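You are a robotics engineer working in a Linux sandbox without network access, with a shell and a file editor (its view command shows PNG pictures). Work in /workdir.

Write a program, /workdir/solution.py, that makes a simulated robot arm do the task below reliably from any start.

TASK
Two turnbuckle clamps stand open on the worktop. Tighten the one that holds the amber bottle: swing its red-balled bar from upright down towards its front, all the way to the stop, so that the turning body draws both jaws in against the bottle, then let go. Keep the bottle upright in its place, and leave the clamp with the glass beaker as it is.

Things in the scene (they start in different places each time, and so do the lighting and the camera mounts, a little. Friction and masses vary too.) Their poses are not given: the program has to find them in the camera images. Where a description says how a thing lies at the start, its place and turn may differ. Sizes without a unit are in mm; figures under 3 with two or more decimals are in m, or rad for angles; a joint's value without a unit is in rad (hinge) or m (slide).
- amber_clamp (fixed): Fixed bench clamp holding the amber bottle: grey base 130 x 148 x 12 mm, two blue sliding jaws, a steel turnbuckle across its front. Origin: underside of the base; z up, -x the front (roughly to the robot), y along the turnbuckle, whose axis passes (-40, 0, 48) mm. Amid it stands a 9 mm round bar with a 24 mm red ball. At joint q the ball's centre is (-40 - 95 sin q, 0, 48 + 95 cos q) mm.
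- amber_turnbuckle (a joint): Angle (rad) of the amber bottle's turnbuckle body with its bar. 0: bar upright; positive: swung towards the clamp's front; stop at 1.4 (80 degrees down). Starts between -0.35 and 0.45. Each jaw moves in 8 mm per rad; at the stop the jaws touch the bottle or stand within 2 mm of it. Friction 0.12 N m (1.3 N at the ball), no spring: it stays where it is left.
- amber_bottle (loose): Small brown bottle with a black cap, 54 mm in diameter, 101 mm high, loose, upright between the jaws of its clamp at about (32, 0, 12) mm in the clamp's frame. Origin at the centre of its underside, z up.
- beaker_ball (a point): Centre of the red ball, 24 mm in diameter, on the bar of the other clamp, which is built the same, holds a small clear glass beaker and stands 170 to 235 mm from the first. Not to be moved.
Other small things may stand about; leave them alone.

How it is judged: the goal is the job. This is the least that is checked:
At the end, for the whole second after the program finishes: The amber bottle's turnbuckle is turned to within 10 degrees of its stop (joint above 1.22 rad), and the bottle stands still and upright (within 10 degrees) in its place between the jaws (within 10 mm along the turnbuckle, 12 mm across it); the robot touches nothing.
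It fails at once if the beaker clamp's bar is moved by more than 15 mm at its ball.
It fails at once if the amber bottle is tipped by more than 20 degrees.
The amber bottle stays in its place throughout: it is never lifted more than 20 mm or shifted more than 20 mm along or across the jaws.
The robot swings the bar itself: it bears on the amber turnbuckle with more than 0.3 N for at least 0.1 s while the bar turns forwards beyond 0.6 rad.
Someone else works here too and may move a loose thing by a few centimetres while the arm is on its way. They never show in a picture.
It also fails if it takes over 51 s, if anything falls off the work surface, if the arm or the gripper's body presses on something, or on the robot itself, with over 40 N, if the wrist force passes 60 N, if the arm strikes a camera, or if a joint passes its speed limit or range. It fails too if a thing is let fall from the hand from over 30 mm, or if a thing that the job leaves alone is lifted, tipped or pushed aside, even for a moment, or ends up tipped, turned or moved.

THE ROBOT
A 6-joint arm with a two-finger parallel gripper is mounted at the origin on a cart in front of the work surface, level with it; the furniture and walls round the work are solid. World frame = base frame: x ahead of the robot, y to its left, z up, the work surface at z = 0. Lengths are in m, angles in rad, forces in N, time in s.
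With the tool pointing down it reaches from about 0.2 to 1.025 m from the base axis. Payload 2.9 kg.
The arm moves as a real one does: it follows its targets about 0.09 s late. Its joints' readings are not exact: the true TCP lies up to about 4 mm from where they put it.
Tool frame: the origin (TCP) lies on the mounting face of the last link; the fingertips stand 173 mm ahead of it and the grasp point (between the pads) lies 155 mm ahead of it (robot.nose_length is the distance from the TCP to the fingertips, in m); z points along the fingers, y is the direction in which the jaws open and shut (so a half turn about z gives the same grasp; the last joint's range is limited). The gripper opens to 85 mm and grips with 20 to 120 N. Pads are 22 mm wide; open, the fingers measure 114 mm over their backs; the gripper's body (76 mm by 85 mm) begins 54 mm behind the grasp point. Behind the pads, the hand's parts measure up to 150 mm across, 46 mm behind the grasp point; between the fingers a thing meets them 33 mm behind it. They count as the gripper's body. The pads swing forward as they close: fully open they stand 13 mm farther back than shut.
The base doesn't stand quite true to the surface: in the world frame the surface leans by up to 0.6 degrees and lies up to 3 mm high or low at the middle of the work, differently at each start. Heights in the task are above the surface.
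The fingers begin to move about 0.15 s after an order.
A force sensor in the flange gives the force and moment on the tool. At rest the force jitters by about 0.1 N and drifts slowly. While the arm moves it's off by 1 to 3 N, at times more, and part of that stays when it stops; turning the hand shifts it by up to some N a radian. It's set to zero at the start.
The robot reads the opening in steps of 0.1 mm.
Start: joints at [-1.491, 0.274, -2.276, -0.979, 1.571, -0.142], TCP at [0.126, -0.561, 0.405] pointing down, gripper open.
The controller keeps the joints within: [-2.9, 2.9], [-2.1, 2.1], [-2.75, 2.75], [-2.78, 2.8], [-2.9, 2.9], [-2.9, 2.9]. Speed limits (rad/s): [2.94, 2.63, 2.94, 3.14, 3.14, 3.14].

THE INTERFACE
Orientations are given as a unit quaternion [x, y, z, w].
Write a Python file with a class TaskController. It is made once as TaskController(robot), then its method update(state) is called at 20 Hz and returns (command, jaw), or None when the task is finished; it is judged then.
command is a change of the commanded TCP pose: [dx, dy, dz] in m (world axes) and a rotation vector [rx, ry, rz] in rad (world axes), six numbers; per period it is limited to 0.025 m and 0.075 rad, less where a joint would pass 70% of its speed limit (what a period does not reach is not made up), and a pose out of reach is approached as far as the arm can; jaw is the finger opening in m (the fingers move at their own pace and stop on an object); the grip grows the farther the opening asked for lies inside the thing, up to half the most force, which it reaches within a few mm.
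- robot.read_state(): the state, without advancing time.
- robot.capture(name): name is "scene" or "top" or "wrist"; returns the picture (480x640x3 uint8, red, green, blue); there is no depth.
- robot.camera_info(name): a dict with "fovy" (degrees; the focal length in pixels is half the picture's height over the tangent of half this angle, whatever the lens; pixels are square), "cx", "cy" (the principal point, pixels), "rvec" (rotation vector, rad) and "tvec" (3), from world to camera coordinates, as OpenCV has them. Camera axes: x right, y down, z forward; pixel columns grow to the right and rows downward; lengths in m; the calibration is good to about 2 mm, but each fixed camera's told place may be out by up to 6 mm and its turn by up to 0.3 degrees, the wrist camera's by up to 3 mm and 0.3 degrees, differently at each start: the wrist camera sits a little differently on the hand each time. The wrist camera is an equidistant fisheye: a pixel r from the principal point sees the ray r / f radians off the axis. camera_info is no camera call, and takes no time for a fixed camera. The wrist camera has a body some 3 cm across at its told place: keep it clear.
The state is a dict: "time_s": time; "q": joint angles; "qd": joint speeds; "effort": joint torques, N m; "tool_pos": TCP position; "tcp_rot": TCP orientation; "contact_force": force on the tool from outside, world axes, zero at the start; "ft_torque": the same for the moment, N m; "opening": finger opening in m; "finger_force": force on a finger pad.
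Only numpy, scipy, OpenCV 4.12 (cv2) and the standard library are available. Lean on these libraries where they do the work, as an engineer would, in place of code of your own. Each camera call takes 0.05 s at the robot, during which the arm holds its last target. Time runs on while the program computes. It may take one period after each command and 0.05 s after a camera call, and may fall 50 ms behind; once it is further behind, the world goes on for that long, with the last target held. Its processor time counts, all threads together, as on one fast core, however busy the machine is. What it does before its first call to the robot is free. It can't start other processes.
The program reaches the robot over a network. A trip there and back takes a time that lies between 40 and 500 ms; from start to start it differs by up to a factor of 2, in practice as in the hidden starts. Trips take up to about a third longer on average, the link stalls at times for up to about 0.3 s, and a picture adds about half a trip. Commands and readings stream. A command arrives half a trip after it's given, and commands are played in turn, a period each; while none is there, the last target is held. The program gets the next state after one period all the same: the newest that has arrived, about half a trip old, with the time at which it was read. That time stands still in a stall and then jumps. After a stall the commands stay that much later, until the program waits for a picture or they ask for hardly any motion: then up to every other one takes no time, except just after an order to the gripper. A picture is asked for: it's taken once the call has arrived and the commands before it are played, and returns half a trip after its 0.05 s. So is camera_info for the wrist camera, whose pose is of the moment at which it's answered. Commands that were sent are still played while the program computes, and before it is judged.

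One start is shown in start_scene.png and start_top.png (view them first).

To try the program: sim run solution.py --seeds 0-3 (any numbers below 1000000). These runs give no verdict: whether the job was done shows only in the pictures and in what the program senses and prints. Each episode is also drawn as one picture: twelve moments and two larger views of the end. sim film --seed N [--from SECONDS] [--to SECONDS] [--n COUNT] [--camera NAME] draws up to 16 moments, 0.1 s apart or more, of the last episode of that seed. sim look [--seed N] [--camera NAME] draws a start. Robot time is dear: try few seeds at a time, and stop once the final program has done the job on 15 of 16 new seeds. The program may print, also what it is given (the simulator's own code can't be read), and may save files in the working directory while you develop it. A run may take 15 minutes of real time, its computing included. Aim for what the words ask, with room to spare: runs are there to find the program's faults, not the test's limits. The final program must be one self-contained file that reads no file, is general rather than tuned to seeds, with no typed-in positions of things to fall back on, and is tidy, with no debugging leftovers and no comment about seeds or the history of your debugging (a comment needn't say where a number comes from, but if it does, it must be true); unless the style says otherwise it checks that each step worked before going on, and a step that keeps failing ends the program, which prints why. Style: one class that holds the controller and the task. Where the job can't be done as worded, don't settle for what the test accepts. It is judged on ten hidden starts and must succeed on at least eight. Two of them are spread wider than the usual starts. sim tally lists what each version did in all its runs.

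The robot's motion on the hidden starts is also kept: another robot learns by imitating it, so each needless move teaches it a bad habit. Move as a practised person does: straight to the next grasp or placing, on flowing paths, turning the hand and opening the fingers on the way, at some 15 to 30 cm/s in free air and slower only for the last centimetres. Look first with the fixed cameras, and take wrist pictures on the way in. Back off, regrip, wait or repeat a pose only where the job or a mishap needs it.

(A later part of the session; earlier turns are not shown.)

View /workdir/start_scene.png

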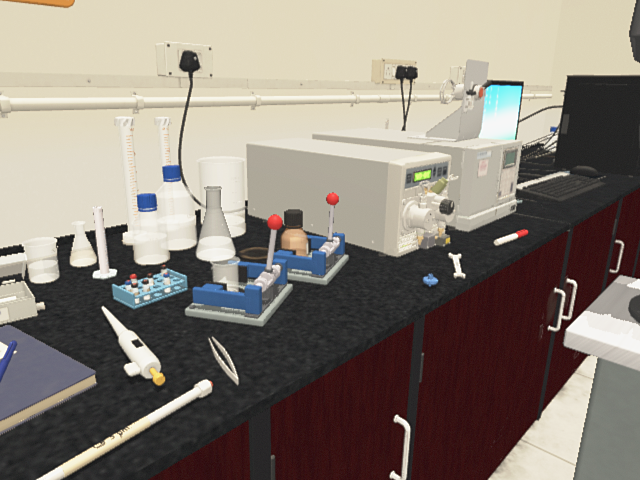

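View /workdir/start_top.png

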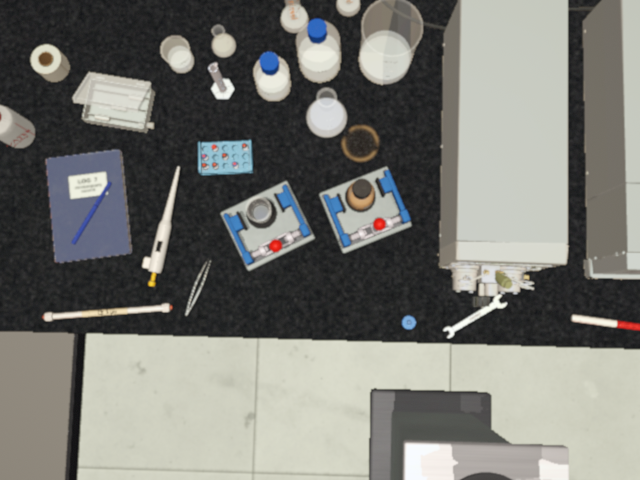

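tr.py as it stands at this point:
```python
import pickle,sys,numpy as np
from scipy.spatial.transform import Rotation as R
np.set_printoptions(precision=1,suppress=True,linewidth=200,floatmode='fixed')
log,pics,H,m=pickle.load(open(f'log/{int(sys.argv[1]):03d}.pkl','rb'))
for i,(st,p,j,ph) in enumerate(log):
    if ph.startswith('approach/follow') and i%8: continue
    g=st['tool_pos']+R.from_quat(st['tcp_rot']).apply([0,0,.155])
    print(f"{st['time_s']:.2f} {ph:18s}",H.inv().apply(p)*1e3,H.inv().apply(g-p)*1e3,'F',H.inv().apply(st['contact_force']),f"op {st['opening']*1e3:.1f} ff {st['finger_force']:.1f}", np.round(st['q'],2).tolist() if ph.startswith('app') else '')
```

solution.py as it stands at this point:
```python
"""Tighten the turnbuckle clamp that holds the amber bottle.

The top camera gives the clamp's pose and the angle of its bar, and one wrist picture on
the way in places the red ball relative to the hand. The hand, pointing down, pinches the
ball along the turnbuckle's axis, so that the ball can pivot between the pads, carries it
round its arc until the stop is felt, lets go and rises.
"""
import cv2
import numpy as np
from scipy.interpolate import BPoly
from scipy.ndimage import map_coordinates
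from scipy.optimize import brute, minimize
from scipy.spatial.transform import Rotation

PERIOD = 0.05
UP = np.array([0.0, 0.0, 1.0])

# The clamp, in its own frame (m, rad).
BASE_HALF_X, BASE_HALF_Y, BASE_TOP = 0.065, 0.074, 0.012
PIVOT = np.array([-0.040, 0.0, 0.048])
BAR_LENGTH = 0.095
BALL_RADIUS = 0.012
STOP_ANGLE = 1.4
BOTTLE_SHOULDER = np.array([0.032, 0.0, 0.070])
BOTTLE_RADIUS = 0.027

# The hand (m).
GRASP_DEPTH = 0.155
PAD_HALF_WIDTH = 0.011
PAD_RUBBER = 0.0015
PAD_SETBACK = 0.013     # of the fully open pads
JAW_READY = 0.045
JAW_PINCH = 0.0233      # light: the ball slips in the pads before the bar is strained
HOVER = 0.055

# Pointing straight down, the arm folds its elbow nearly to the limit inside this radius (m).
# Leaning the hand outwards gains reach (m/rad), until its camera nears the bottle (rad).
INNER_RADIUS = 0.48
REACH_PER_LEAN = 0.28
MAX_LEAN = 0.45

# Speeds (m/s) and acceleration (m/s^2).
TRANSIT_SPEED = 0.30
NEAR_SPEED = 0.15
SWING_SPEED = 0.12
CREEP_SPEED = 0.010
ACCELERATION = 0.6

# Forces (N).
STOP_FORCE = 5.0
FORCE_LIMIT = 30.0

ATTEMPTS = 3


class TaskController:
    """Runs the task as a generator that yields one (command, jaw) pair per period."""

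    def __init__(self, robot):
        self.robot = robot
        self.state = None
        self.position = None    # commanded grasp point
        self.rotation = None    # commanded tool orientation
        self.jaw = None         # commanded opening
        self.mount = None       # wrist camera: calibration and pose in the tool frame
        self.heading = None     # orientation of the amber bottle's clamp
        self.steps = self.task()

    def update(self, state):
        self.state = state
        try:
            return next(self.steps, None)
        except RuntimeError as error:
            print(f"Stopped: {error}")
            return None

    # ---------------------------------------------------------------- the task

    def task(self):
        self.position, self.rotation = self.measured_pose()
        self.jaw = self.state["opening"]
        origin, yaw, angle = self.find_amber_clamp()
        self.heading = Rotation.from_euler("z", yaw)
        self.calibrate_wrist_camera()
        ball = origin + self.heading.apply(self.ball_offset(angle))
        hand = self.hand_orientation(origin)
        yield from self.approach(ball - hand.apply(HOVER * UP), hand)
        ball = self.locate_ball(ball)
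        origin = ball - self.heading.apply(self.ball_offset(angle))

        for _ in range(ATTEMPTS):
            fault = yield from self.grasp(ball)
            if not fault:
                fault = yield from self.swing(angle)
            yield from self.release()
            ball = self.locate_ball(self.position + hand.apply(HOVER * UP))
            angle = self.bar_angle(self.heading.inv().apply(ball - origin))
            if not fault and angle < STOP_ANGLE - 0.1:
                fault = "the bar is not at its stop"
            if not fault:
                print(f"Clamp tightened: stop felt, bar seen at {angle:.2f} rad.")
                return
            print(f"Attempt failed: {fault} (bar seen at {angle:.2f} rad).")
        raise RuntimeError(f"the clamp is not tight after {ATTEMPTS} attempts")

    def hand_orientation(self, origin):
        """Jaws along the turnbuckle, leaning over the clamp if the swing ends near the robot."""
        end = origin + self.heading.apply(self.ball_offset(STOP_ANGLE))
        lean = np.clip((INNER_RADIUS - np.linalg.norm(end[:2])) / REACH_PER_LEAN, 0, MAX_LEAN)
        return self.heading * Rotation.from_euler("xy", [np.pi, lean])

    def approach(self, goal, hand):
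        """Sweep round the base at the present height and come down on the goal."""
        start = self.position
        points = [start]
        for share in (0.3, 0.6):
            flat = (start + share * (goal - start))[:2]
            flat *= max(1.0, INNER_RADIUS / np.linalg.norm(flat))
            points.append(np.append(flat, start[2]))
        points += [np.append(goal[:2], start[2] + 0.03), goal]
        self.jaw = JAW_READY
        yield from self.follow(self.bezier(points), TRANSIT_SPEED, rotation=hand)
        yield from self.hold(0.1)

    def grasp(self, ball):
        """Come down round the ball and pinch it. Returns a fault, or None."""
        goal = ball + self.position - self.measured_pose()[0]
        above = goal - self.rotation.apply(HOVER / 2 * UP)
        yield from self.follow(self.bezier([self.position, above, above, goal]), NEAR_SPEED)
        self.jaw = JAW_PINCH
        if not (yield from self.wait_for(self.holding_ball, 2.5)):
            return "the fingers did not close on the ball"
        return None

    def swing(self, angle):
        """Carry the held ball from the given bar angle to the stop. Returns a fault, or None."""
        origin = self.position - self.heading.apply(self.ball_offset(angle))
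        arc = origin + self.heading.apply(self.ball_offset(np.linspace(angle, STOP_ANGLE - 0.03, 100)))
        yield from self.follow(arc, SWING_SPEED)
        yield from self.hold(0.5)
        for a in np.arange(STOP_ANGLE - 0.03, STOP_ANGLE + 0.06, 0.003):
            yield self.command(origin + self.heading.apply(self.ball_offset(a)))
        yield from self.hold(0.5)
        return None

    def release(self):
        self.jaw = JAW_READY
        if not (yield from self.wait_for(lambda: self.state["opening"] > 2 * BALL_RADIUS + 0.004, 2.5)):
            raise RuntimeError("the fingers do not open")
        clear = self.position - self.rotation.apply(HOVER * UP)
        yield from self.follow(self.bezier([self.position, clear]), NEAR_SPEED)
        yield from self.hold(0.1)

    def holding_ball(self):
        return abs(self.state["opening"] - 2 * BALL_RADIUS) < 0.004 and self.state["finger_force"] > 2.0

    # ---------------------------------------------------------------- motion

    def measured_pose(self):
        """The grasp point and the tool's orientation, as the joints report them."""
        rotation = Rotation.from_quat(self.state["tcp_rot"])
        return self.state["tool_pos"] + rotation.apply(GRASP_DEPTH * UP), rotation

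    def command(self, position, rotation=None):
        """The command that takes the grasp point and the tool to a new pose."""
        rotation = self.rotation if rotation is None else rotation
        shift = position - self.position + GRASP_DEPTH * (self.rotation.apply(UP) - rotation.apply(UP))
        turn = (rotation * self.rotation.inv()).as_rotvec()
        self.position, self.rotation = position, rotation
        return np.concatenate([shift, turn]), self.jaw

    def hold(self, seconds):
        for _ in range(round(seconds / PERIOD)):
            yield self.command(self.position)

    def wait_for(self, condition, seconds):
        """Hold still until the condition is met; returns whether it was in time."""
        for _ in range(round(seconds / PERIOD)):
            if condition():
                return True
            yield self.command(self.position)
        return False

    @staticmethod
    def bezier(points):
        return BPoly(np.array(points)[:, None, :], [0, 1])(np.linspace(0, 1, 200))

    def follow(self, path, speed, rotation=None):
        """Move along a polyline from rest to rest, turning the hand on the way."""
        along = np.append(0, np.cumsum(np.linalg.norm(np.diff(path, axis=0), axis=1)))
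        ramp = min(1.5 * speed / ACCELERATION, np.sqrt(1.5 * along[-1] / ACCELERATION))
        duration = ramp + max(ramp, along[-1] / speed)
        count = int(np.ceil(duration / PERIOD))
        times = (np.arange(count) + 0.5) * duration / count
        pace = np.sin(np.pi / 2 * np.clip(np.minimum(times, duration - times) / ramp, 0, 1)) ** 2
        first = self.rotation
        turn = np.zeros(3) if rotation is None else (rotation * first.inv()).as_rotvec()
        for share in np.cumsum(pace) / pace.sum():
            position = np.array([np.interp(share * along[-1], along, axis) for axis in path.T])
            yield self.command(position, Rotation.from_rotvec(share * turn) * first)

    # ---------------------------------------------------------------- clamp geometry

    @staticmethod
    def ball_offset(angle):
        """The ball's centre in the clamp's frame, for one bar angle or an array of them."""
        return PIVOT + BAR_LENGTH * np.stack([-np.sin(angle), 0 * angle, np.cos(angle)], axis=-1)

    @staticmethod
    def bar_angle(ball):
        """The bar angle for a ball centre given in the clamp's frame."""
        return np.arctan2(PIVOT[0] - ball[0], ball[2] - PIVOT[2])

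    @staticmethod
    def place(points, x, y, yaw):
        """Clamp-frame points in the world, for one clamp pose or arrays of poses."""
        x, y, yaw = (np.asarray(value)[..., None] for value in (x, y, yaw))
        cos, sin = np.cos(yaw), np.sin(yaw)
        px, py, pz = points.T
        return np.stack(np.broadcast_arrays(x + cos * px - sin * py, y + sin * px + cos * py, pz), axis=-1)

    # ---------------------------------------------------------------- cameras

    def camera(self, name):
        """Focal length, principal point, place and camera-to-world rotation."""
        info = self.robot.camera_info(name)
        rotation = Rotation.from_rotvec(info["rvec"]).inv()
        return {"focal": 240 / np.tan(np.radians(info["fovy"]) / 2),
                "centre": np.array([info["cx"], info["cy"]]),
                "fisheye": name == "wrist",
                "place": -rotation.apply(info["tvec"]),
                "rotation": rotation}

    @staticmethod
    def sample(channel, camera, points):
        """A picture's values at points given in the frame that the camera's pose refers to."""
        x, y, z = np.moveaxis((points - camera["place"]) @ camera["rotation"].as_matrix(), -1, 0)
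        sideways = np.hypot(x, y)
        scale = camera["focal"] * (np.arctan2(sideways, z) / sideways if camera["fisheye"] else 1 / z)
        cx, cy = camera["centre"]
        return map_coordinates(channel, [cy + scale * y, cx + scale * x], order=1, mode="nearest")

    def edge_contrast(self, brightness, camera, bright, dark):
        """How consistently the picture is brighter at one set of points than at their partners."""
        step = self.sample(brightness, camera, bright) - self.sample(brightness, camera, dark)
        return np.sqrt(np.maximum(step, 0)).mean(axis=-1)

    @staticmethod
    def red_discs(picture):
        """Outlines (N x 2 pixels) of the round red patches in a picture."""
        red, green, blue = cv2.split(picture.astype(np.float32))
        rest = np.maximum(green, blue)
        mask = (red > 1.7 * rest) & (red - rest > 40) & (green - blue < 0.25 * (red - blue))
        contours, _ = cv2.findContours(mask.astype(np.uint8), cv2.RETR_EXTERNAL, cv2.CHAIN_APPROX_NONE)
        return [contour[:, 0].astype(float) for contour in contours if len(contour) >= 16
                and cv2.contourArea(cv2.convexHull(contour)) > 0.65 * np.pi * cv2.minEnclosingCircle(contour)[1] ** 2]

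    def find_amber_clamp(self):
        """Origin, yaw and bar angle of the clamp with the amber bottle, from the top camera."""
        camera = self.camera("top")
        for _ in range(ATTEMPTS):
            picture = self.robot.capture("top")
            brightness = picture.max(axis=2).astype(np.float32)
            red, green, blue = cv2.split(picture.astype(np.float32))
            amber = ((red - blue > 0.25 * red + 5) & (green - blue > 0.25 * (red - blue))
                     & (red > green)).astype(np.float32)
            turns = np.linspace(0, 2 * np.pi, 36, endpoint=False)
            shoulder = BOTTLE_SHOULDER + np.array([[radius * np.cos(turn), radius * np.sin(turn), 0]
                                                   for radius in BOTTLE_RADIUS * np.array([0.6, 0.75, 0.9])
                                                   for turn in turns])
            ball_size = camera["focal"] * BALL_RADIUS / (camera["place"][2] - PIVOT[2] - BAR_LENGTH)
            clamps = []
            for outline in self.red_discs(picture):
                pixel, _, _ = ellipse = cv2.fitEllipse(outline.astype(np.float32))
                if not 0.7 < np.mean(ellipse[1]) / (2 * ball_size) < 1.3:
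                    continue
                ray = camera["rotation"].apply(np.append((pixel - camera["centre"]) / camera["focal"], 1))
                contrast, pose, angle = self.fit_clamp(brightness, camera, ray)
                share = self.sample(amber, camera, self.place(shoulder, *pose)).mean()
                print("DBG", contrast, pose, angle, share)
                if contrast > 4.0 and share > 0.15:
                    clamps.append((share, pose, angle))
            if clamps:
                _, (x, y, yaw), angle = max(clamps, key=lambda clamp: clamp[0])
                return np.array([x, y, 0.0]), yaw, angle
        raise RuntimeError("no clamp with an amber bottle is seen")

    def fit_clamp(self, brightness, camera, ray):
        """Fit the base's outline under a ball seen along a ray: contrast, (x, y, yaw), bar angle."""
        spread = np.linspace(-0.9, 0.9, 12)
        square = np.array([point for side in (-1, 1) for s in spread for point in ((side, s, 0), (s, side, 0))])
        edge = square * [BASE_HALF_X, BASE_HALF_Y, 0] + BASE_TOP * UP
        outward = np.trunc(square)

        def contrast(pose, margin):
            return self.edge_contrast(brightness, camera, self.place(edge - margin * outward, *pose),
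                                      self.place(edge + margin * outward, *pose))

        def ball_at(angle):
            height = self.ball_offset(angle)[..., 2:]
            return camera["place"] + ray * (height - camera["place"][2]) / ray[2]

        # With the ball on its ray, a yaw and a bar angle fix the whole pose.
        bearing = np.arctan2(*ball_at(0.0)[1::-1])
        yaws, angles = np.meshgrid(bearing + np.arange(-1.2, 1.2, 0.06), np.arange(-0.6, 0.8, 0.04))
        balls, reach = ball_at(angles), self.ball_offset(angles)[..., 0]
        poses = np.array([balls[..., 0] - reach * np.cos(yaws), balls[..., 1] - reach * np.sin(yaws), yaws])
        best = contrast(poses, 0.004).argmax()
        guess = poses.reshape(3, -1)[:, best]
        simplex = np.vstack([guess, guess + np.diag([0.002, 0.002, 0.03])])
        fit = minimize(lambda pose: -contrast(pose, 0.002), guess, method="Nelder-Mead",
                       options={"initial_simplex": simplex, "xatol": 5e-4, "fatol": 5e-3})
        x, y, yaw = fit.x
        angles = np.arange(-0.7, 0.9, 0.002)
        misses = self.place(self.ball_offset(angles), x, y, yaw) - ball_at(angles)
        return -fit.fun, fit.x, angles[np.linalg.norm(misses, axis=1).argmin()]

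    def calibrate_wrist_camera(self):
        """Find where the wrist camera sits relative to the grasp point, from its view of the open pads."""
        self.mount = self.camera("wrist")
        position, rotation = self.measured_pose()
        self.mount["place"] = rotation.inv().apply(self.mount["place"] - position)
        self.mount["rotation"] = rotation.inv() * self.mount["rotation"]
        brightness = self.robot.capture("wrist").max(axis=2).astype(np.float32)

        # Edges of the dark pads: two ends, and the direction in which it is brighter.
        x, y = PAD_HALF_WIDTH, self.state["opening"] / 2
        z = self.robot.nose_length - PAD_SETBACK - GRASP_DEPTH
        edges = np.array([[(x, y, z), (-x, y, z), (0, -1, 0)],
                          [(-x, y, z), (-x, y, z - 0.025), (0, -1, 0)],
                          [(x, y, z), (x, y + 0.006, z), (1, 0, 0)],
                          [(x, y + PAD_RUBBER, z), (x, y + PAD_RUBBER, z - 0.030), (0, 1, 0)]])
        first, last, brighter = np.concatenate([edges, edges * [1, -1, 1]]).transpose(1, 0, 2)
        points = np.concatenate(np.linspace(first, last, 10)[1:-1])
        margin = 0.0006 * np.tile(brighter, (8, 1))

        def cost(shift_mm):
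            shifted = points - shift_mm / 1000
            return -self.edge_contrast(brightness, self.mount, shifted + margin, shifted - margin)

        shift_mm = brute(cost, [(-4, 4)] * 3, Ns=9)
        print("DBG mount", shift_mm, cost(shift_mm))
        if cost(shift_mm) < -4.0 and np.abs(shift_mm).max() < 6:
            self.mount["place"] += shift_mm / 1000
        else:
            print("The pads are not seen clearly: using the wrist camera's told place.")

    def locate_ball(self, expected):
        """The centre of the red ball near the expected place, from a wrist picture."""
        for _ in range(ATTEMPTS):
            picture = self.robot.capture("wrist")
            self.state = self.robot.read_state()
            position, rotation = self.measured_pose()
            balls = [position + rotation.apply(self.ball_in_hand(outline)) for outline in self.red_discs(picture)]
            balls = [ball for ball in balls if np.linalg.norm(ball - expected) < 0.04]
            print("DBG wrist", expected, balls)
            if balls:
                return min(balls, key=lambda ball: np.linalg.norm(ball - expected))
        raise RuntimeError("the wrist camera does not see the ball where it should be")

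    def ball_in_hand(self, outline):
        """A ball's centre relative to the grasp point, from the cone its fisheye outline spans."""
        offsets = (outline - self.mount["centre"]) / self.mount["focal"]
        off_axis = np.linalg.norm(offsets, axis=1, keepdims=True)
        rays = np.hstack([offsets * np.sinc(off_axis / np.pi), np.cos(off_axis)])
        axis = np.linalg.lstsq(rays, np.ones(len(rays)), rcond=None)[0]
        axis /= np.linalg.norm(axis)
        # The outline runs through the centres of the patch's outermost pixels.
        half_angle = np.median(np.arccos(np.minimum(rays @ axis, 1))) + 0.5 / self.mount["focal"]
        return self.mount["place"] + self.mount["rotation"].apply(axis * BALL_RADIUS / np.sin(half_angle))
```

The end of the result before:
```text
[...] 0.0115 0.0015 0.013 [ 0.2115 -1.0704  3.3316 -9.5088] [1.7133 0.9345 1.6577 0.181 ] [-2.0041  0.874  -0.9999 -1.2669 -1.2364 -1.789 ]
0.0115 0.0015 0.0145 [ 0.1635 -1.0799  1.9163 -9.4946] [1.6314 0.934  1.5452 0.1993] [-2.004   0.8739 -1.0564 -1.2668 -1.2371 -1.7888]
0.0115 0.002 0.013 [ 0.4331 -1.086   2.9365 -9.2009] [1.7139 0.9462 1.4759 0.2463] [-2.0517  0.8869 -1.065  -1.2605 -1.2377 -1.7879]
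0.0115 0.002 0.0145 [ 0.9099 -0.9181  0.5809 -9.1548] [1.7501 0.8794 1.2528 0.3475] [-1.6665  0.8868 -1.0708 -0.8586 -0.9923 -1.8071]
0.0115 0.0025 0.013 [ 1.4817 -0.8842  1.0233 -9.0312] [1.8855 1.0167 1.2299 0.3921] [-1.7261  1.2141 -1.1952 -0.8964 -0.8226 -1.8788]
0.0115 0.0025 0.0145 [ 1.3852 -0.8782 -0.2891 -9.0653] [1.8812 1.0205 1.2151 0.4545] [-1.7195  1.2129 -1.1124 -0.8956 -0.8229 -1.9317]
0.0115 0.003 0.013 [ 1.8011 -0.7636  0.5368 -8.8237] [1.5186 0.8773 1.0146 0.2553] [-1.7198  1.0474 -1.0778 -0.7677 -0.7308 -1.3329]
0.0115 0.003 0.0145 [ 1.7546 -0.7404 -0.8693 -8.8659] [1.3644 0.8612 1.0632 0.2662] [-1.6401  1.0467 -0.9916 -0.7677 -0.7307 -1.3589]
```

```bash
cd /workdir; sed -i 's/^PAD_HALF_WIDTH = .*/PAD_HALF_WIDTH = 0.0105/; s/^PAD_RUBBER = .*/PAD_RUBBER = 0.0025/; s/STOP_ANGLE + 0.06, 0.003/STOP_ANGLE + 0.12, 0.006/' solution.py; rm log/*; cat solution.py tail.py > dev.py; sim run dev.py --seeds 1,11; for f in log/*; do python3 tr.py $(basename $f .pkl | sed 's/^0*//') | grep -E 'swing|release/wait|grasp/wait'; done
```

```text
seed 1: ran (13.09 s, 0.1 s of it while the program computed)
  peaks (forces smoothed over 0.04 s; joint_speed as a share of its limit): {'wrist_N': 45.57, 'joint_speed': 0.26}
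  printed:
    DBG 9.82826042175293 [0.49011539 0.3937888  0.51060702] 0.014000000000000679 0.5764875
    DBG 8.572693824768066 [0.64287741 0.23654228 0.41405618] -0.14999999999999947 0.0
    DBG mount [1.46104091 0.99348754 1.44696645] -11.075544
    DBG wrist [0.45405715 0.37359056 0.14299069] [array([0.45868547, 0.36734372, 0.14224324])]
    DBG wrist [0.37794195 0.32071059 0.05030332] [array([0.37024079, 0.31797282, 0.06106826])]
    Clamp tightened: stop felt, bar seen at 1.44 rad.
    log 407
seed 11: ran (12.58 s, 0.12 s of it while the program computed)
  peaks (forces smoothed over 0.04 s; joint_speed as a share of its limit): {'wrist_N': 12.99, 'joint_speed': 0.25}
  printed:
    DBG 10.014857292175293 [0.47262681 0.22275927 0.32770142] 0.11400000000000077 0.5397414
    DBG 9.339762687683105 [0.51528868 0.44834193 0.39171016] 0.362000000000001 0.0
    DBG mount [ 2.76739364e+00 -1.81357526e+00  4.83512190e-04] -11.745686
    DBG wrist [0.42452393 0.20640628 0.14238336] [array([0.42929233, 0.20644543, 0.1351163 ])]
    DBG wrist [0.34947271 0.1788251  0.04390896] [array([0.34216954, 0.17604665, 0.05372334])]
    Clamp tightened: stop felt, bar seen at 1.45 rad.
    log 888
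seed 1 drawn, picture: /workdir/pics/film_11_1.png
seed 11 drawn, picture: /workdir/pics/film_11_11.png
2 run
6.09 grasp/wait_for     [580.0  95.1 140.5] [ 3.4 -0.5  9.4] F [ 3.6  5.5 -0.4] op 45.0 ff 0.0 
6.14 grasp/wait_for     [580.0  95.1 140.5] [ 2.9 -0.5  4.3] F [ 3.3  5.7 -0.6] op 45.0 ff 0.0 
6.19 grasp/wait_for     [580.0  95.1 140.5] [ 2.3 -0.5  1.0] F [ 3.1  5.8 -0.8] op 45.0 ff 0.0 
6.24 grasp/wait_for     [580.0  95.1 140.5] [ 1.7 -0.5 -0.6] F [ 2.9  5.7 -0.1] op 45.0 ff 0.0 
6.29 grasp/wait_for     [580.0  95.1 140.5] [ 1.3 -0.5 -0.8] F [3.1 5.9 0.3] op 45.0 ff 0.0 
6.34 grasp/wait_for     [580.0  95.1 140.5] [ 0.9 -0.5 -0.9] F [ 2.3  6.0 -0.2] op 45.0 ff 0.0 
6.39 grasp/wait_for     [580.0  95.1 140.5] [ 0.6 -0.6 -1.1] F [2.5 5.8 0.3] op 45.0 ff 0.0 
6.44 grasp/wait_for     [580.0  95.1 140.5] [ 0.4 -0.6 -1.2] F [ 3.0  5.7 -0.0] op 39.0 ff 0.0 
6.49 grasp/wait_for     [580.0  95.1 140.5] [ 0.2 -0.6 -1.3] F [ 2.8  5.4 -0.3] op 31.7 ff 0.0 
6.54 swing/follow       [579.9  95.1 140.5] [ 0.2 -0.4 -1.4] F [ 3.4 20.7  5.5] op 24.6 ff 7.6 
6.59 swing/follow       [579.1  95.1 140.5] [ 1.1 -0.0 -1.2] F [ 2.3 24.1  3.4] op 23.5 ff 9.2 
6.64 swing/follow       [577.0  95.1 140.4] [ 3.2  0.0 -1.2] F [ 2.2 23.6  3.5] op 23.5 ff 9.2 
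6.69 swing/follow       [573.4  95.1 140.1] [ 6.8 -0.0 -0.9] F [ 2.5 23.8  3.7] op 23.5 ff 9.2 
6.74 swing/follow       [568.5  95.1 139.6] [11.7  0.0 -0.4] F [ 2.4 23.6  3.5] op 23.5 ff 9.2 
6.79 swing/follow       [562.8  95.1 138.7] [17.4  0.0  0.6] F [ 2.7 23.4  3.5] op 23.5 ff 9.2 
6.84 swing/follow       [557.1  95.1 137.3] [23.0 -0.0  1.9] F [ 4.9 24.1  2.9] op 23.5 ff 9.2 
6.89 swing/follow       [551.4  95.1 135.6] [27.9 -0.0  3.6] F [ 5.1 23.9  4.2] op 23.5 ff 9.5 
6.94 swing/follow       [545.9  95.1 133.6] [31.5 -0.1  5.7] F [ 6.1 25.3  4.9] op 23.5 ff 9.9 
6.99 swing/follow       [540.5  95.1 131.3] [33.5 -0.1  7.9] F [ 5.9 26.1  5.7] op 23.5 ff 10.6 
7.04 swing/follow       [535.3  95.1 128.6] [33.9 -0.2 10.4] F [ 5.7 28.3  7.6] op 23.5 ff 11.7 
7.09 swing/follow       [530.2  95.1 125.6] [33.1 -0.1 12.6] F [ 4.1 28.1  9.0] op 23.5 ff 11.3 
7.14 swing/follow       [525.4  95.1 122.2] [31.9 -0.2 14.7] F [ 3.6 30.2  8.7] op 23.5 ff 12.2 
7.19 swing/follow       [520.7  95.1 118.6] [30.5 -0.3 17.3] F [ 6.9 30.7 -6.6] op 23.5 ff 12.5 
7.24 swing/follow       [516.3  95.1 114.7] [29.3 -0.4 20.4] F [ 10.5  31.8 -19.0] op 23.5 ff 13.3 
7.29 swing/follow       [512.2  95.1 110.6] [28.4 -0.5 23.5] F [ 13.1  32.7 -22.1] op 23.5 ff 14.2 
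7.34 swing/follow       [508.3  95.1 106.2] [27.5 -0.5 26.1] F [ 11.8  33.9 -15.1] op 23.5 ff 14.1 
7.39 swing/follow       [504.6  95.1 101.5] [26.7 -0.5 28.4] F [ 8.3 34.1 -6.4] op 23.5 ff 14.7 
7.44 swing/follow       [501.3  95.1  96.7] [25.8 -0.4 30.4] F [ 0.1 34.7  9.3] op 23.5 ff 14.4 
7.49 swing/follow       [498.3  95.1  91.6] [24.5 -0.3 32.1] F [-5.3 32.5 17.5] op 23.5 ff 13.8 
7.54 swing/follow       [495.6  95.1  86.4] [22.7 -0.2 33.4] F [-8.0 31.9 17.1] op 23.5 ff 13.3 
7.59 swing/follow       [493.2  95.1  81.0] [20.7 -0.2 34.3] F [-8.6 31.4 15.9] op 23.5 ff 13.3 
7.64 swing/follow       [491.2  95.1  75.6] [18.6 -0.2 35.0] F [-9.9 31.4 15.9] op 23.5 ff 13.5 
7.69 swing/follow       [489.8  95.1  70.9] [16.3 -0.2 34.8] F [-10.7  31.8  14.4] op 23.5 ff 13.6 
7.74 swing/follow       [488.9  95.1  67.4] [13.8 -0.1 33.1] F [-11.4  31.7  15.2] op 23.5 ff 13.8 
7.79 swing/follow       [488.4  95.1  65.3] [11.1 -0.1 29.9] F [-12.2  32.4  13.0] op 23.5 ff 13.9 
7.84 swing/follow       [488.3  95.1  64.5] [ 8.5 -0.1 25.2] F [-11.6  34.5  11.3] op 23.5 ff 14.1 
7.89 swing/follow       [488.3  95.1  64.4] [ 6.0 -0.1 19.6] F [-11.2  33.3   9.1] op 23.5 ff 14.3 
7.94 swing/hold         [488.3  95.1  64.4] [ 3.9 -0.1 13.9] F [-9.1 33.1  8.7] op 23.5 ff 14.5 
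7.99 swing/hold         [488.3  95.1  64.4] [ 2.1 -0.1  8.5] F [-6.4 34.9  6.7] op 23.5 ff 14.9 
8.04 swing/hold         [488.3  95.1  64.4] [ 0.9 -0.1  4.3] F [-5.4 35.8  3.9] op 23.5 ff 15.3 
8.09 swing/hold         [488.3  95.1  64.4] [ 0.1 -0.2  1.6] F [-0.9 36.4  2.9] op 23.5 ff 15.5 
8.14 swing/hold         [488.3  95.1  64.4] [-0.1 -0.2  0.7] F [-0.5 36.3  3.0] op 23.5 ff 15.6 
8.19 swing/hold         [488.3  95.1  64.4] [-0.0 -0.1  0.8] F [-3.0 36.4  1.4] op 23.5 ff 15.5 
8.24 swing/hold         [488.3  95.1  64.4] [-0.0 -0.2  0.8] F [-3.2 36.1  1.7] op 23.5 ff 15.5 
8.29 swing/hold         [488.3  95.1  64.4] [-0.0 -0.1  0.8] F [-3.0 36.3  1.7] op 23.5 ff 15.5 
8.34 swing/hold         [488.3  95.1  64.4] [-0.0 -0.2  0.8] F [-2.7 35.8  1.6] op 23.5 ff 15.5 
8.39 swing/hold         [488.3  95.1  64.4] [-0.0 -0.2  0.8] F [-3.0 35.9  1.6] op 23.5 ff 15.5 
8.44 swing              [488.3  95.1  64.4] [-0.0 -0.2  0.8] F [-3.1 36.4  1.6] op 23.5 ff 15.5 
8.49 swing              [488.1  95.1  63.9] [ 0.1 -0.2  1.3] F [-2.7 36.1  1.5] op 23.5 ff 15.5 
8.54 swing              [488.0  95.1  63.3] [ 0.2 -0.2  1.9] F [-3.0 36.2  1.5] op 23.5 ff 15.5 
8.59 swing              [487.9  95.1  62.7] [ 0.3 -0.2  2.5] F [-2.9 36.1  1.6] op 23.5 ff 15.5 
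8.64 swing              [487.8  95.1  62.2] [ 0.4 -0.2  3.0] F [-3.1 36.1  1.7] op 23.5 ff 15.5 
8.69 swing              [487.7  95.1  61.6] [ 0.5 -0.2  3.6] F [-3.1 36.1  1.6] op 23.5 ff 15.5 
8.74 swing              [487.6  95.1  61.1] [ 0.7 -0.2  4.3] F [-7.0 36.0  2.2] op 23.5 ff 15.5 
8.79 swing              [487.5  95.1  60.5] [ 1.1 -0.1  5.3] F [-13.8  36.6   4.1] op 23.5 ff 15.6 
8.84 swing              [487.5  95.1  59.9] [ 1.5 -0.1  6.0] F [-14.8  36.0   5.1] op 23.5 ff 15.5 
8.89 swing              [487.4  95.1  59.4] [ 1.6 -0.1  6.5] F [-19.5  36.1   8.3] op 23.5 ff 15.7 
8.94 swing              [487.3  95.1  58.8] [ 1.6 -0.1  6.6] F [-21.5  36.6   8.4] op 23.5 ff 15.7 
8.99 swing              [487.2  95.1  58.2] [ 1.6 -0.1  6.5] F [-15.1  36.9   6.6] op 23.5 ff 15.7 
9.04 swing              [487.1  95.1  57.7] [ 1.5 -0.1  6.5] F [-16.5  36.4   6.2] op 23.5 ff 15.8 
9.09 swing              [487.1  95.1  57.1] [ 1.5 -0.1  6.4] F [-16.3  36.3   6.3] op 23.5 ff 15.8 
9.14 swing              [487.0  95.1  56.6] [ 1.4 -0.1  6.3] F [-15.9  36.5   6.8] op 23.5 ff 15.9 
9.19 swing              [486.9  95.1  56.0] [ 1.3 -0.1  6.3] F [-15.8  36.4   6.9] op 23.5 ff 15.9 
9.24 swing              [486.9  95.1  55.4] [ 1.2 -0.1  6.3] F [-15.4  37.0   6.4] op 23.5 ff 16.0 
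9.29 swing              [486.8  95.1  54.9] [ 1.2 -0.2  6.3] F [-10.8  37.6   4.7] op 23.5 ff 15.9 
9.34 swing              [486.8  95.1  54.3] [ 1.1 -0.1  6.4] F [-12.1  37.2   5.3] op 23.5 ff 16.0 
9.39 swing              [486.7  95.1  53.7] [ 1.1 -0.1  6.4] F [-11.4  37.4   4.7] op 23.5 ff 16.1 
9.44 swing              [486.7  95.1  53.1] [ 1.0 -0.2  6.4] F [-10.6  37.3   4.8] op 23.5 ff 16.1 
9.49 swing              [486.6  95.1  52.6] [ 0.9 -0.2  6.4] F [-9.3 37.3  4.2] op 23.5 ff 16.1 
9.54 swing              [486.6  95.1  52.0] [ 0.9 -0.2  6.5] F [-6.8 37.2 10.1] op 23.5 ff 16.1 
9.59 swing              [486.5  95.1  51.4] [ 1.1 -0.1  6.9] F [-10.3  35.6  17.3] op 23.5 ff 15.3 
9.64 swing              [486.5  95.1  50.9] [ 1.2 -0.0  7.1] F [-9.7 35.4 22.0] op 23.5 ff 15.4 
9.69 swing              [486.5  95.1  50.3] [ 1.2 -0.0  7.4] F [-8.2 35.7 26.0] op 23.5 ff 15.4 
9.74 swing/hold         [486.5  95.1  50.3] [ 1.3 -0.0  7.1] F [-4.4 35.4 24.9] op 23.5 ff 15.4 
9.79 swing/hold         [486.5  95.1  50.3] [ 1.4 -0.1  6.8] F [-3.9 35.8 29.1] op 23.5 ff 15.6 
9.84 swing/hold         [486.5  95.1  50.3] [ 1.4 -0.0  6.4] F [-2.8 36.1 32.8] op 23.5 ff 15.6 
9.89 swing/hold         [486.5  95.1  50.3] [ 1.3 -0.0  6.0] F [ 0.5 36.1 31.7] op 23.5 ff 15.6 
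9.94 swing/hold         [486.5  95.1  50.3] [ 1.3 -0.1  5.6] F [ 2.5 36.4 29.9] op 23.5 ff 15.6 
9.99 swing/hold         [486.5  95.1  50.3] [ 1.2 -0.0  5.2] F [ 4.5 36.5 34.6] op 23.5 ff 15.8 
10.04 swing/hold         [486.5  95.1  50.3] [ 1.2 -0.0  5.0] F [ 6.4 36.0 33.8] op 23.5 ff 15.7 
10.09 swing/hold         [486.5  95.1  50.3] [ 1.2 -0.1  5.1] F [ 5.8 36.4 33.1] op 23.5 ff 15.8 
10.14 swing/hold         [486.5  95.1  50.3] [ 1.2 -0.1  5.1] F [ 5.6 36.2 33.1] op 23.5 ff 15.8 
10.19 swing/hold         [486.5  95.1  50.3] [ 1.2 -0.1  5.1] F [ 5.8 36.5 32.9] op 23.5 ff 15.7 
10.24 release/wait_for   [486.5  95.1  50.3] [ 1.2 -0.0  5.1] F [ 5.8 36.3 33.2] op 23.5 ff 15.7 
10.29 release/wait_for   [486.5  95.1  50.3] [ 1.2 -0.1  5.1] F [ 5.9 36.2 33.0] op 23.5 ff 15.7 
10.34 release/wait_for   [486.5  95.1  50.3] [ 1.2 -0.1  5.1] F [ 5.9 36.4 33.0] op 23.5 ff 15.7 
10.39 release/wait_for   [486.5  95.1  50.3] [ 1.2 -0.1  5.1] F [ 5.6 36.4 32.9] op 23.5 ff 15.7 
10.44 release/wait_for   [486.5  95.1  50.3] [ 1.2 -0.1  5.1] F [ 5.9 36.2 33.4] op 23.5 ff 15.7 
10.49 release/wait_for   [486.5  95.1  50.3] [ 1.2 -0.1  5.1] F [ 5.5 36.4 32.9] op 23.5 ff 15.7 
10.54 release/wait_for   [486.5  95.1  50.3] [ 1.2 -0.1  5.1] F [ 5.6 36.3 33.1] op 23.5 ff 15.7 
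5.62 grasp/wait_for     [472.5  56.8 133.5] [2.4 0.2 8.0] F [ 2.6  0.7 -0.5] op 45.0 ff 0.0 
5.67 grasp/wait_for     [472.5  56.8 133.5] [0.2 0.3 3.0] F [ 2.6  0.0 -2.2] op 45.0 ff 0.0 
5.72 grasp/wait_for     [472.5  56.8 133.5] [-1.2  0.3 -0.3] F [ 2.3 -0.4 -0.8] op 45.0 ff 0.0 
5.78 grasp/wait_for     [472.5  56.8 133.5] [-1.7  0.2 -1.7] F [ 2.6 -0.1 -0.3] op 45.0 ff 0.0 
5.83 grasp/wait_for     [472.5  56.8 133.5] [-1.3  0.2 -1.6] F [ 3.3 -0.3  0.1] op 45.0 ff 0.0 
5.88 grasp/wait_for     [472.5  56.8 133.5] [-1.0  0.2 -1.5] F [ 3.5 -0.3  0.0] op 45.0 ff 0.0 
5.92 grasp/wait_for     [472.5  56.8 133.5] [-1.0  0.2 -1.5] F [ 3.3 -0.4 -0.0] op 45.0 ff 0.0 
5.97 grasp/wait_for     [472.5  56.8 133.5] [-1.0  0.2 -1.5] F [ 3.3 -0.1 -0.2] op 39.0 ff 0.0 
6.03 grasp/wait_for     [472.5  56.8 133.5] [-1.0  0.2 -1.5] F [ 3.1 -0.3 -0.2] op 31.7 ff 0.0 
6.08 grasp/wait_for     [472.5  56.8 133.5] [-1.0  0.2 -1.5] F [3.0 1.8 0.5] op 24.6 ff 1.4 
6.12 swing/follow       [472.4  56.8 133.5] [-0.9  0.3 -1.4] F [ 3.3 11.9  3.6] op 23.4 ff 6.2 
6.17 swing/follow       [471.5  56.8 133.4] [-0.0  0.3 -1.3] F [ 3.1 12.4  3.6] op 23.4 ff 6.4 
6.22 swing/follow       [469.4  56.8 133.1] [ 2.1  0.3 -1.0] F [ 3.5 12.2  3.4] op 23.4 ff 6.4 
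6.28 swing/follow       [465.7  56.8 132.4] [ 5.8  0.3 -0.4] F [ 3.4 11.8  4.0] op 23.4 ff 6.4 
6.33 swing/follow       [460.7  56.8 131.4] [10.8  0.3  0.6] F [ 3.2 12.1  3.6] op 23.4 ff 6.4 
6.38 swing/follow       [455.1  56.8 129.8] [16.4  0.3  2.2] F [ 2.9 12.2  3.6] op 23.4 ff 6.4 
6.42 swing/follow       [449.4  56.8 127.8] [22.3  0.3  4.3] F [ 1.9 12.5 -0.3] op 23.4 ff 6.3 
6.47 swing/follow       [443.9  56.8 125.5] [27.7  0.3  6.7] F [ 4.7 12.6 -1.4] op 23.4 ff 6.3 
6.53 swing/follow       [438.6  56.8 122.9] [31.7  0.4  9.1] F [ 4.5 12.2  0.8] op 23.4 ff 6.0 
6.58 swing/follow       [433.4  56.8 119.9] [33.8  0.5 11.6] F [4.4 8.9 6.6] op 23.4 ff 5.5 
6.62 swing/follow       [428.4  56.8 116.6] [34.2  0.6 14.1] F [3.7 9.3 7.5] op 23.4 ff 5.2 
6.67 swing/follow       [423.6  56.8 113.0] [33.6  0.6 16.3] F [3.1 7.6 7.2] op 23.4 ff 5.3 
6.72 swing/follow       [419.1  56.8 109.1] [32.1  0.6 18.4] F [3.7 8.1 7.5] op 23.4 ff 5.3 
6.78 swing/follow       [414.8  56.8 104.9] [30.5  0.6 20.6] F [4.4 7.6 1.4] op 23.4 ff 5.2 
6.83 swing/follow       [410.8  56.8 100.5] [29.2  0.6 23.6] F [ 8.8  8.1 -8.1] op 23.4 ff 5.1 
6.88 swing/follow       [407.1  56.8  95.8] [28.4  0.5 26.8] F [ 8.4  8.1 -6.8] op 23.4 ff 5.1 
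6.92 swing/follow       [403.7  56.8  90.9] [27.5  0.5 29.6] F [ 6.6  6.6 -0.7] op 23.4 ff 5.3 
6.97 swing/follow       [400.6  56.8  85.8] [26.4  0.6 31.6] F [0.3 7.1 8.7] op 23.4 ff 5.5 
7.03 swing/follow       [397.8  56.8  80.5] [24.7  0.6 33.1] F [-1.4  7.6  9.0] op 23.4 ff 5.4 
7.08 swing/follow       [395.4  56.8  75.1] [22.8  0.6 34.3] F [-1.7  6.7  8.2] op 23.4 ff 5.3 
7.12 swing/follow       [393.3  56.8  69.6] [20.7  0.6 35.1] F [-2.9  6.6  7.7] op 23.4 ff 5.3 
7.17 swing/follow       [391.8  56.8  64.7] [18.4  0.6 35.0] F [-4.0  6.0  7.7] op 23.4 ff 5.2 
7.22 swing/follow       [390.9  56.8  61.1] [15.8  0.6 33.6] F [-3.3  5.3  6.3] op 23.4 ff 5.2 
7.28 swing/follow       [390.4  56.8  59.0] [13.1  0.6 30.4] F [-3.0  5.4  6.5] op 23.4 ff 5.1 
7.33 swing/follow       [390.2  56.8  58.1] [10.4  0.7 25.9] F [-4.3  4.3  4.9] op 23.4 ff 5.1 
7.38 swing/follow       [390.2  56.8  58.0] [ 7.9  0.7 20.4] F [-3.9  4.1  4.3] op 23.4 ff 5.1 
7.42 swing/hold         [390.2  56.8  58.0] [ 5.5  0.7 14.6] F [-5.0  3.4  4.3] op 23.4 ff 5.0 
7.47 swing/hold         [390.2  56.8  58.0] [3.3 0.7 9.2] F [-2.5  2.8  2.7] op 23.4 ff 5.0 
7.53 swing/hold         [390.2  56.8  58.0] [1.6 0.7 4.7] F [0.3 2.5 0.7] op 23.4 ff 4.9 
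7.58 swing/hold         [390.2  56.8  58.0] [0.6 0.7 1.7] F [0.0 2.7 0.9] op 23.4 ff 4.9 
7.62 swing/hold         [390.2  56.8  58.0] [0.3 0.6 0.2] F [-2.1  2.4  1.9] op 23.4 ff 5.0 
7.67 swing/hold         [390.2  56.8  58.0] [0.3 0.7 0.1] F [-4.6  3.1  1.0] op 23.4 ff 4.9 
7.72 swing/hold         [390.2  56.8  58.0] [0.3 0.6 0.1] F [-5.2  2.6  0.6] op 23.4 ff 4.9 
7.78 swing/hold         [390.2  56.8  58.0] [0.4 0.6 0.2] F [-5.4  2.9  1.0] op 23.4 ff 4.9 
7.83 swing/hold         [390.2  56.8  58.0] [0.4 0.6 0.2] F [-5.5  2.5  0.8] op 23.4 ff 4.9 
7.88 swing/hold         [390.2  56.8  58.0] [0.3 0.6 0.2] F [-5.7  2.5  1.1] op 23.4 ff 4.9 
7.92 swing              [390.2  56.8  58.0] [0.4 0.6 0.2] F [-5.6  2.7  1.2] op 23.4 ff 4.9 
7.97 swing              [390.1  56.8  57.5] [0.5 0.6 0.7] F [-5.8  2.8  0.8] op 23.4 ff 4.9 
8.03 swing              [390.0  56.8  56.9] [0.6 0.6 1.3] F [-5.6  2.5  0.9] op 23.4 ff 4.9 
8.07 swing              [389.9  56.8  56.4] [0.7 0.6 1.8] F [-5.6  2.5  0.6] op 23.4 ff 4.9 
8.12 swing              [389.8  56.8  55.8] [0.8 0.6 2.4] F [-5.6  2.7  1.0] op 23.4 ff 4.9 
8.18 swing              [389.7  56.8  55.2] [0.9 0.6 3.0] F [-5.4  2.5  0.8] op 23.4 ff 4.9 
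8.22 swing              [389.6  56.8  54.7] [1.2 0.6 3.7] F [-6.2  2.7  1.1] op 23.4 ff 4.9 
8.28 swing              [389.5  56.8  54.1] [2.0 0.6 4.6] F [-6.4  3.0  1.5] op 23.4 ff 5.0 
8.32 swing              [389.4  56.8  53.5] [2.4 0.6 5.5] F [-6.6  3.7  1.0] op 23.4 ff 5.0 
8.38 swing              [389.3  56.8  53.0] [2.6 0.6 6.1] F [-6.9  3.9  3.4] op 23.4 ff 5.1 
8.43 swing              [389.3  56.8  52.4] [2.6 0.6 6.2] F [-6.9  4.7  3.7] op 23.4 ff 5.1 
8.47 swing              [389.2  56.8  51.9] [2.6 0.6 6.2] F [-6.8  4.2  3.3] op 23.4 ff 5.1 
8.53 swing              [389.1  56.8  51.3] [2.5 0.6 6.1] F [-6.0  4.3  2.8] op 23.4 ff 5.1 
8.57 swing              [389.0  56.8  50.7] [2.5 0.6 6.1] F [-6.9  4.0  2.9] op 23.4 ff 5.0 
8.62 swing              [389.0  56.8  50.2] [2.4 0.6 6.0] F [-5.9  4.0  2.7] op 23.4 ff 5.0 
8.68 swing              [388.9  56.8  49.6] [2.4 0.6 6.0] F [-6.3  4.0  3.0] op 23.4 ff 5.0 
8.72 swing              [388.8  56.8  49.0] [2.4 0.6 6.0] F [-7.3  4.2  3.0] op 23.4 ff 5.0 
8.78 swing              [388.8  56.8  48.5] [2.4 0.6 6.0] F [-6.3  3.9  3.0] op 23.4 ff 5.0 
8.82 swing              [388.7  56.8  47.9] [2.4 0.6 6.0] F [-6.7  3.4  3.1] op 23.4 ff 5.0 
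8.88 swing              [388.7  56.8  47.3] [2.4 0.6 6.0] F [-5.9  3.0  3.3] op 23.4 ff 5.0 
8.93 swing              [388.6  56.8  46.8] [2.3 0.6 6.0] F [-6.5  3.1  3.3] op 23.4 ff 5.0 
8.97 swing              [388.6  56.8  46.2] [2.3 0.6 6.0] F [-6.3  3.1  3.0] op 23.4 ff 5.0 
9.03 swing              [388.5  56.8  45.6] [2.3 0.6 6.0] F [-7.3  2.6  3.0] op 23.4 ff 4.9 
9.07 swing              [388.5  56.8  45.0] [2.3 0.6 6.0] F [-6.2  2.5  2.8] op 23.4 ff 4.9 
9.12 swing              [388.5  56.8  44.5] [2.3 0.6 6.0] F [-6.9  2.0  2.8] op 23.4 ff 4.9 
9.18 swing              [388.4  56.8  43.9] [2.3 0.6 6.0] F [-6.3  2.4  3.5] op 23.4 ff 4.9 
9.22 swing/hold         [388.4  56.8  43.9] [2.2 0.6 5.4] F [-6.0  2.0  2.9] op 23.4 ff 4.9 
9.28 swing/hold         [388.4  56.8  43.9] [2.2 0.6 4.9] F [-6.4  2.2  3.1] op 23.4 ff 4.9 
9.32 swing/hold         [388.4  56.8  43.9] [2.1 0.6 4.3] F [-5.7  2.6  3.0] op 23.4 ff 4.9 
9.38 swing/hold         [388.4  56.8  43.9] [2.1 0.6 3.7] F [-6.3  2.7  2.7] op 23.4 ff 4.9 
9.43 swing/hold         [388.4  56.8  43.9] [2.1 0.6 3.1] F [-6.0  2.9  2.8] op 23.4 ff 4.9 
9.47 swing/hold         [388.4  56.8  43.9] [2.1 0.6 2.7] F [-2.8  2.8  7.7] op 23.4 ff 5.0 
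9.53 swing/hold         [388.4  56.8  43.9] [2.2 0.6 2.6] F [-2.2  2.6  8.2] op 23.4 ff 5.1 
9.57 swing/hold         [388.4  56.8  43.9] [2.2 0.6 2.5] F [-2.5  3.0  8.3] op 23.4 ff 5.1 
9.62 swing/hold         [388.4  56.8  43.9] [2.2 0.6 2.5] F [-2.4  2.8  8.4] op 23.4 ff 5.1 
9.68 swing/hold         [388.4  56.8  43.9] [2.2 0.6 2.5] F [-2.5  2.9  8.5] op 23.4 ff 5.1 
9.72 release/wait_for   [388.4  56.8  43.9] [2.2 0.6 2.5] F [-2.4  2.7  8.7] op 23.4 ff 5.1 
9.78 release/wait_for   [388.4  56.8  43.9] [2.2 0.6 2.5] F [-2.4  3.1  8.5] op 23.4 ff 5.1 
9.82 release/wait_for   [388.4  56.8  43.9] [2.2 0.6 2.5] F [-2.6  3.2  8.4] op 23.4 ff 5.1 
9.88 release/wait_for   [388.4  56.8  43.9] [2.2 0.6 2.5] F [-2.1  3.0  8.4] op 23.4 ff 5.1 
9.93 release/wait_for   [388.4  56.8  43.9] [2.2 0.6 2.5] F [-2.8  3.0  8.6] op 23.4 ff 5.1 
9.97 release/wait_for   [388.4  56.8  43.9] [2.2 0.6 2.5] F [-2.5  2.7  8.5] op 23.4 ff 5.1 
10.03 release/wait_for   [388.4  56.8  43.9] [2.2 0.6 2.5] F [-2.6  2.7  8.5] op 23.4 ff 5.1
```

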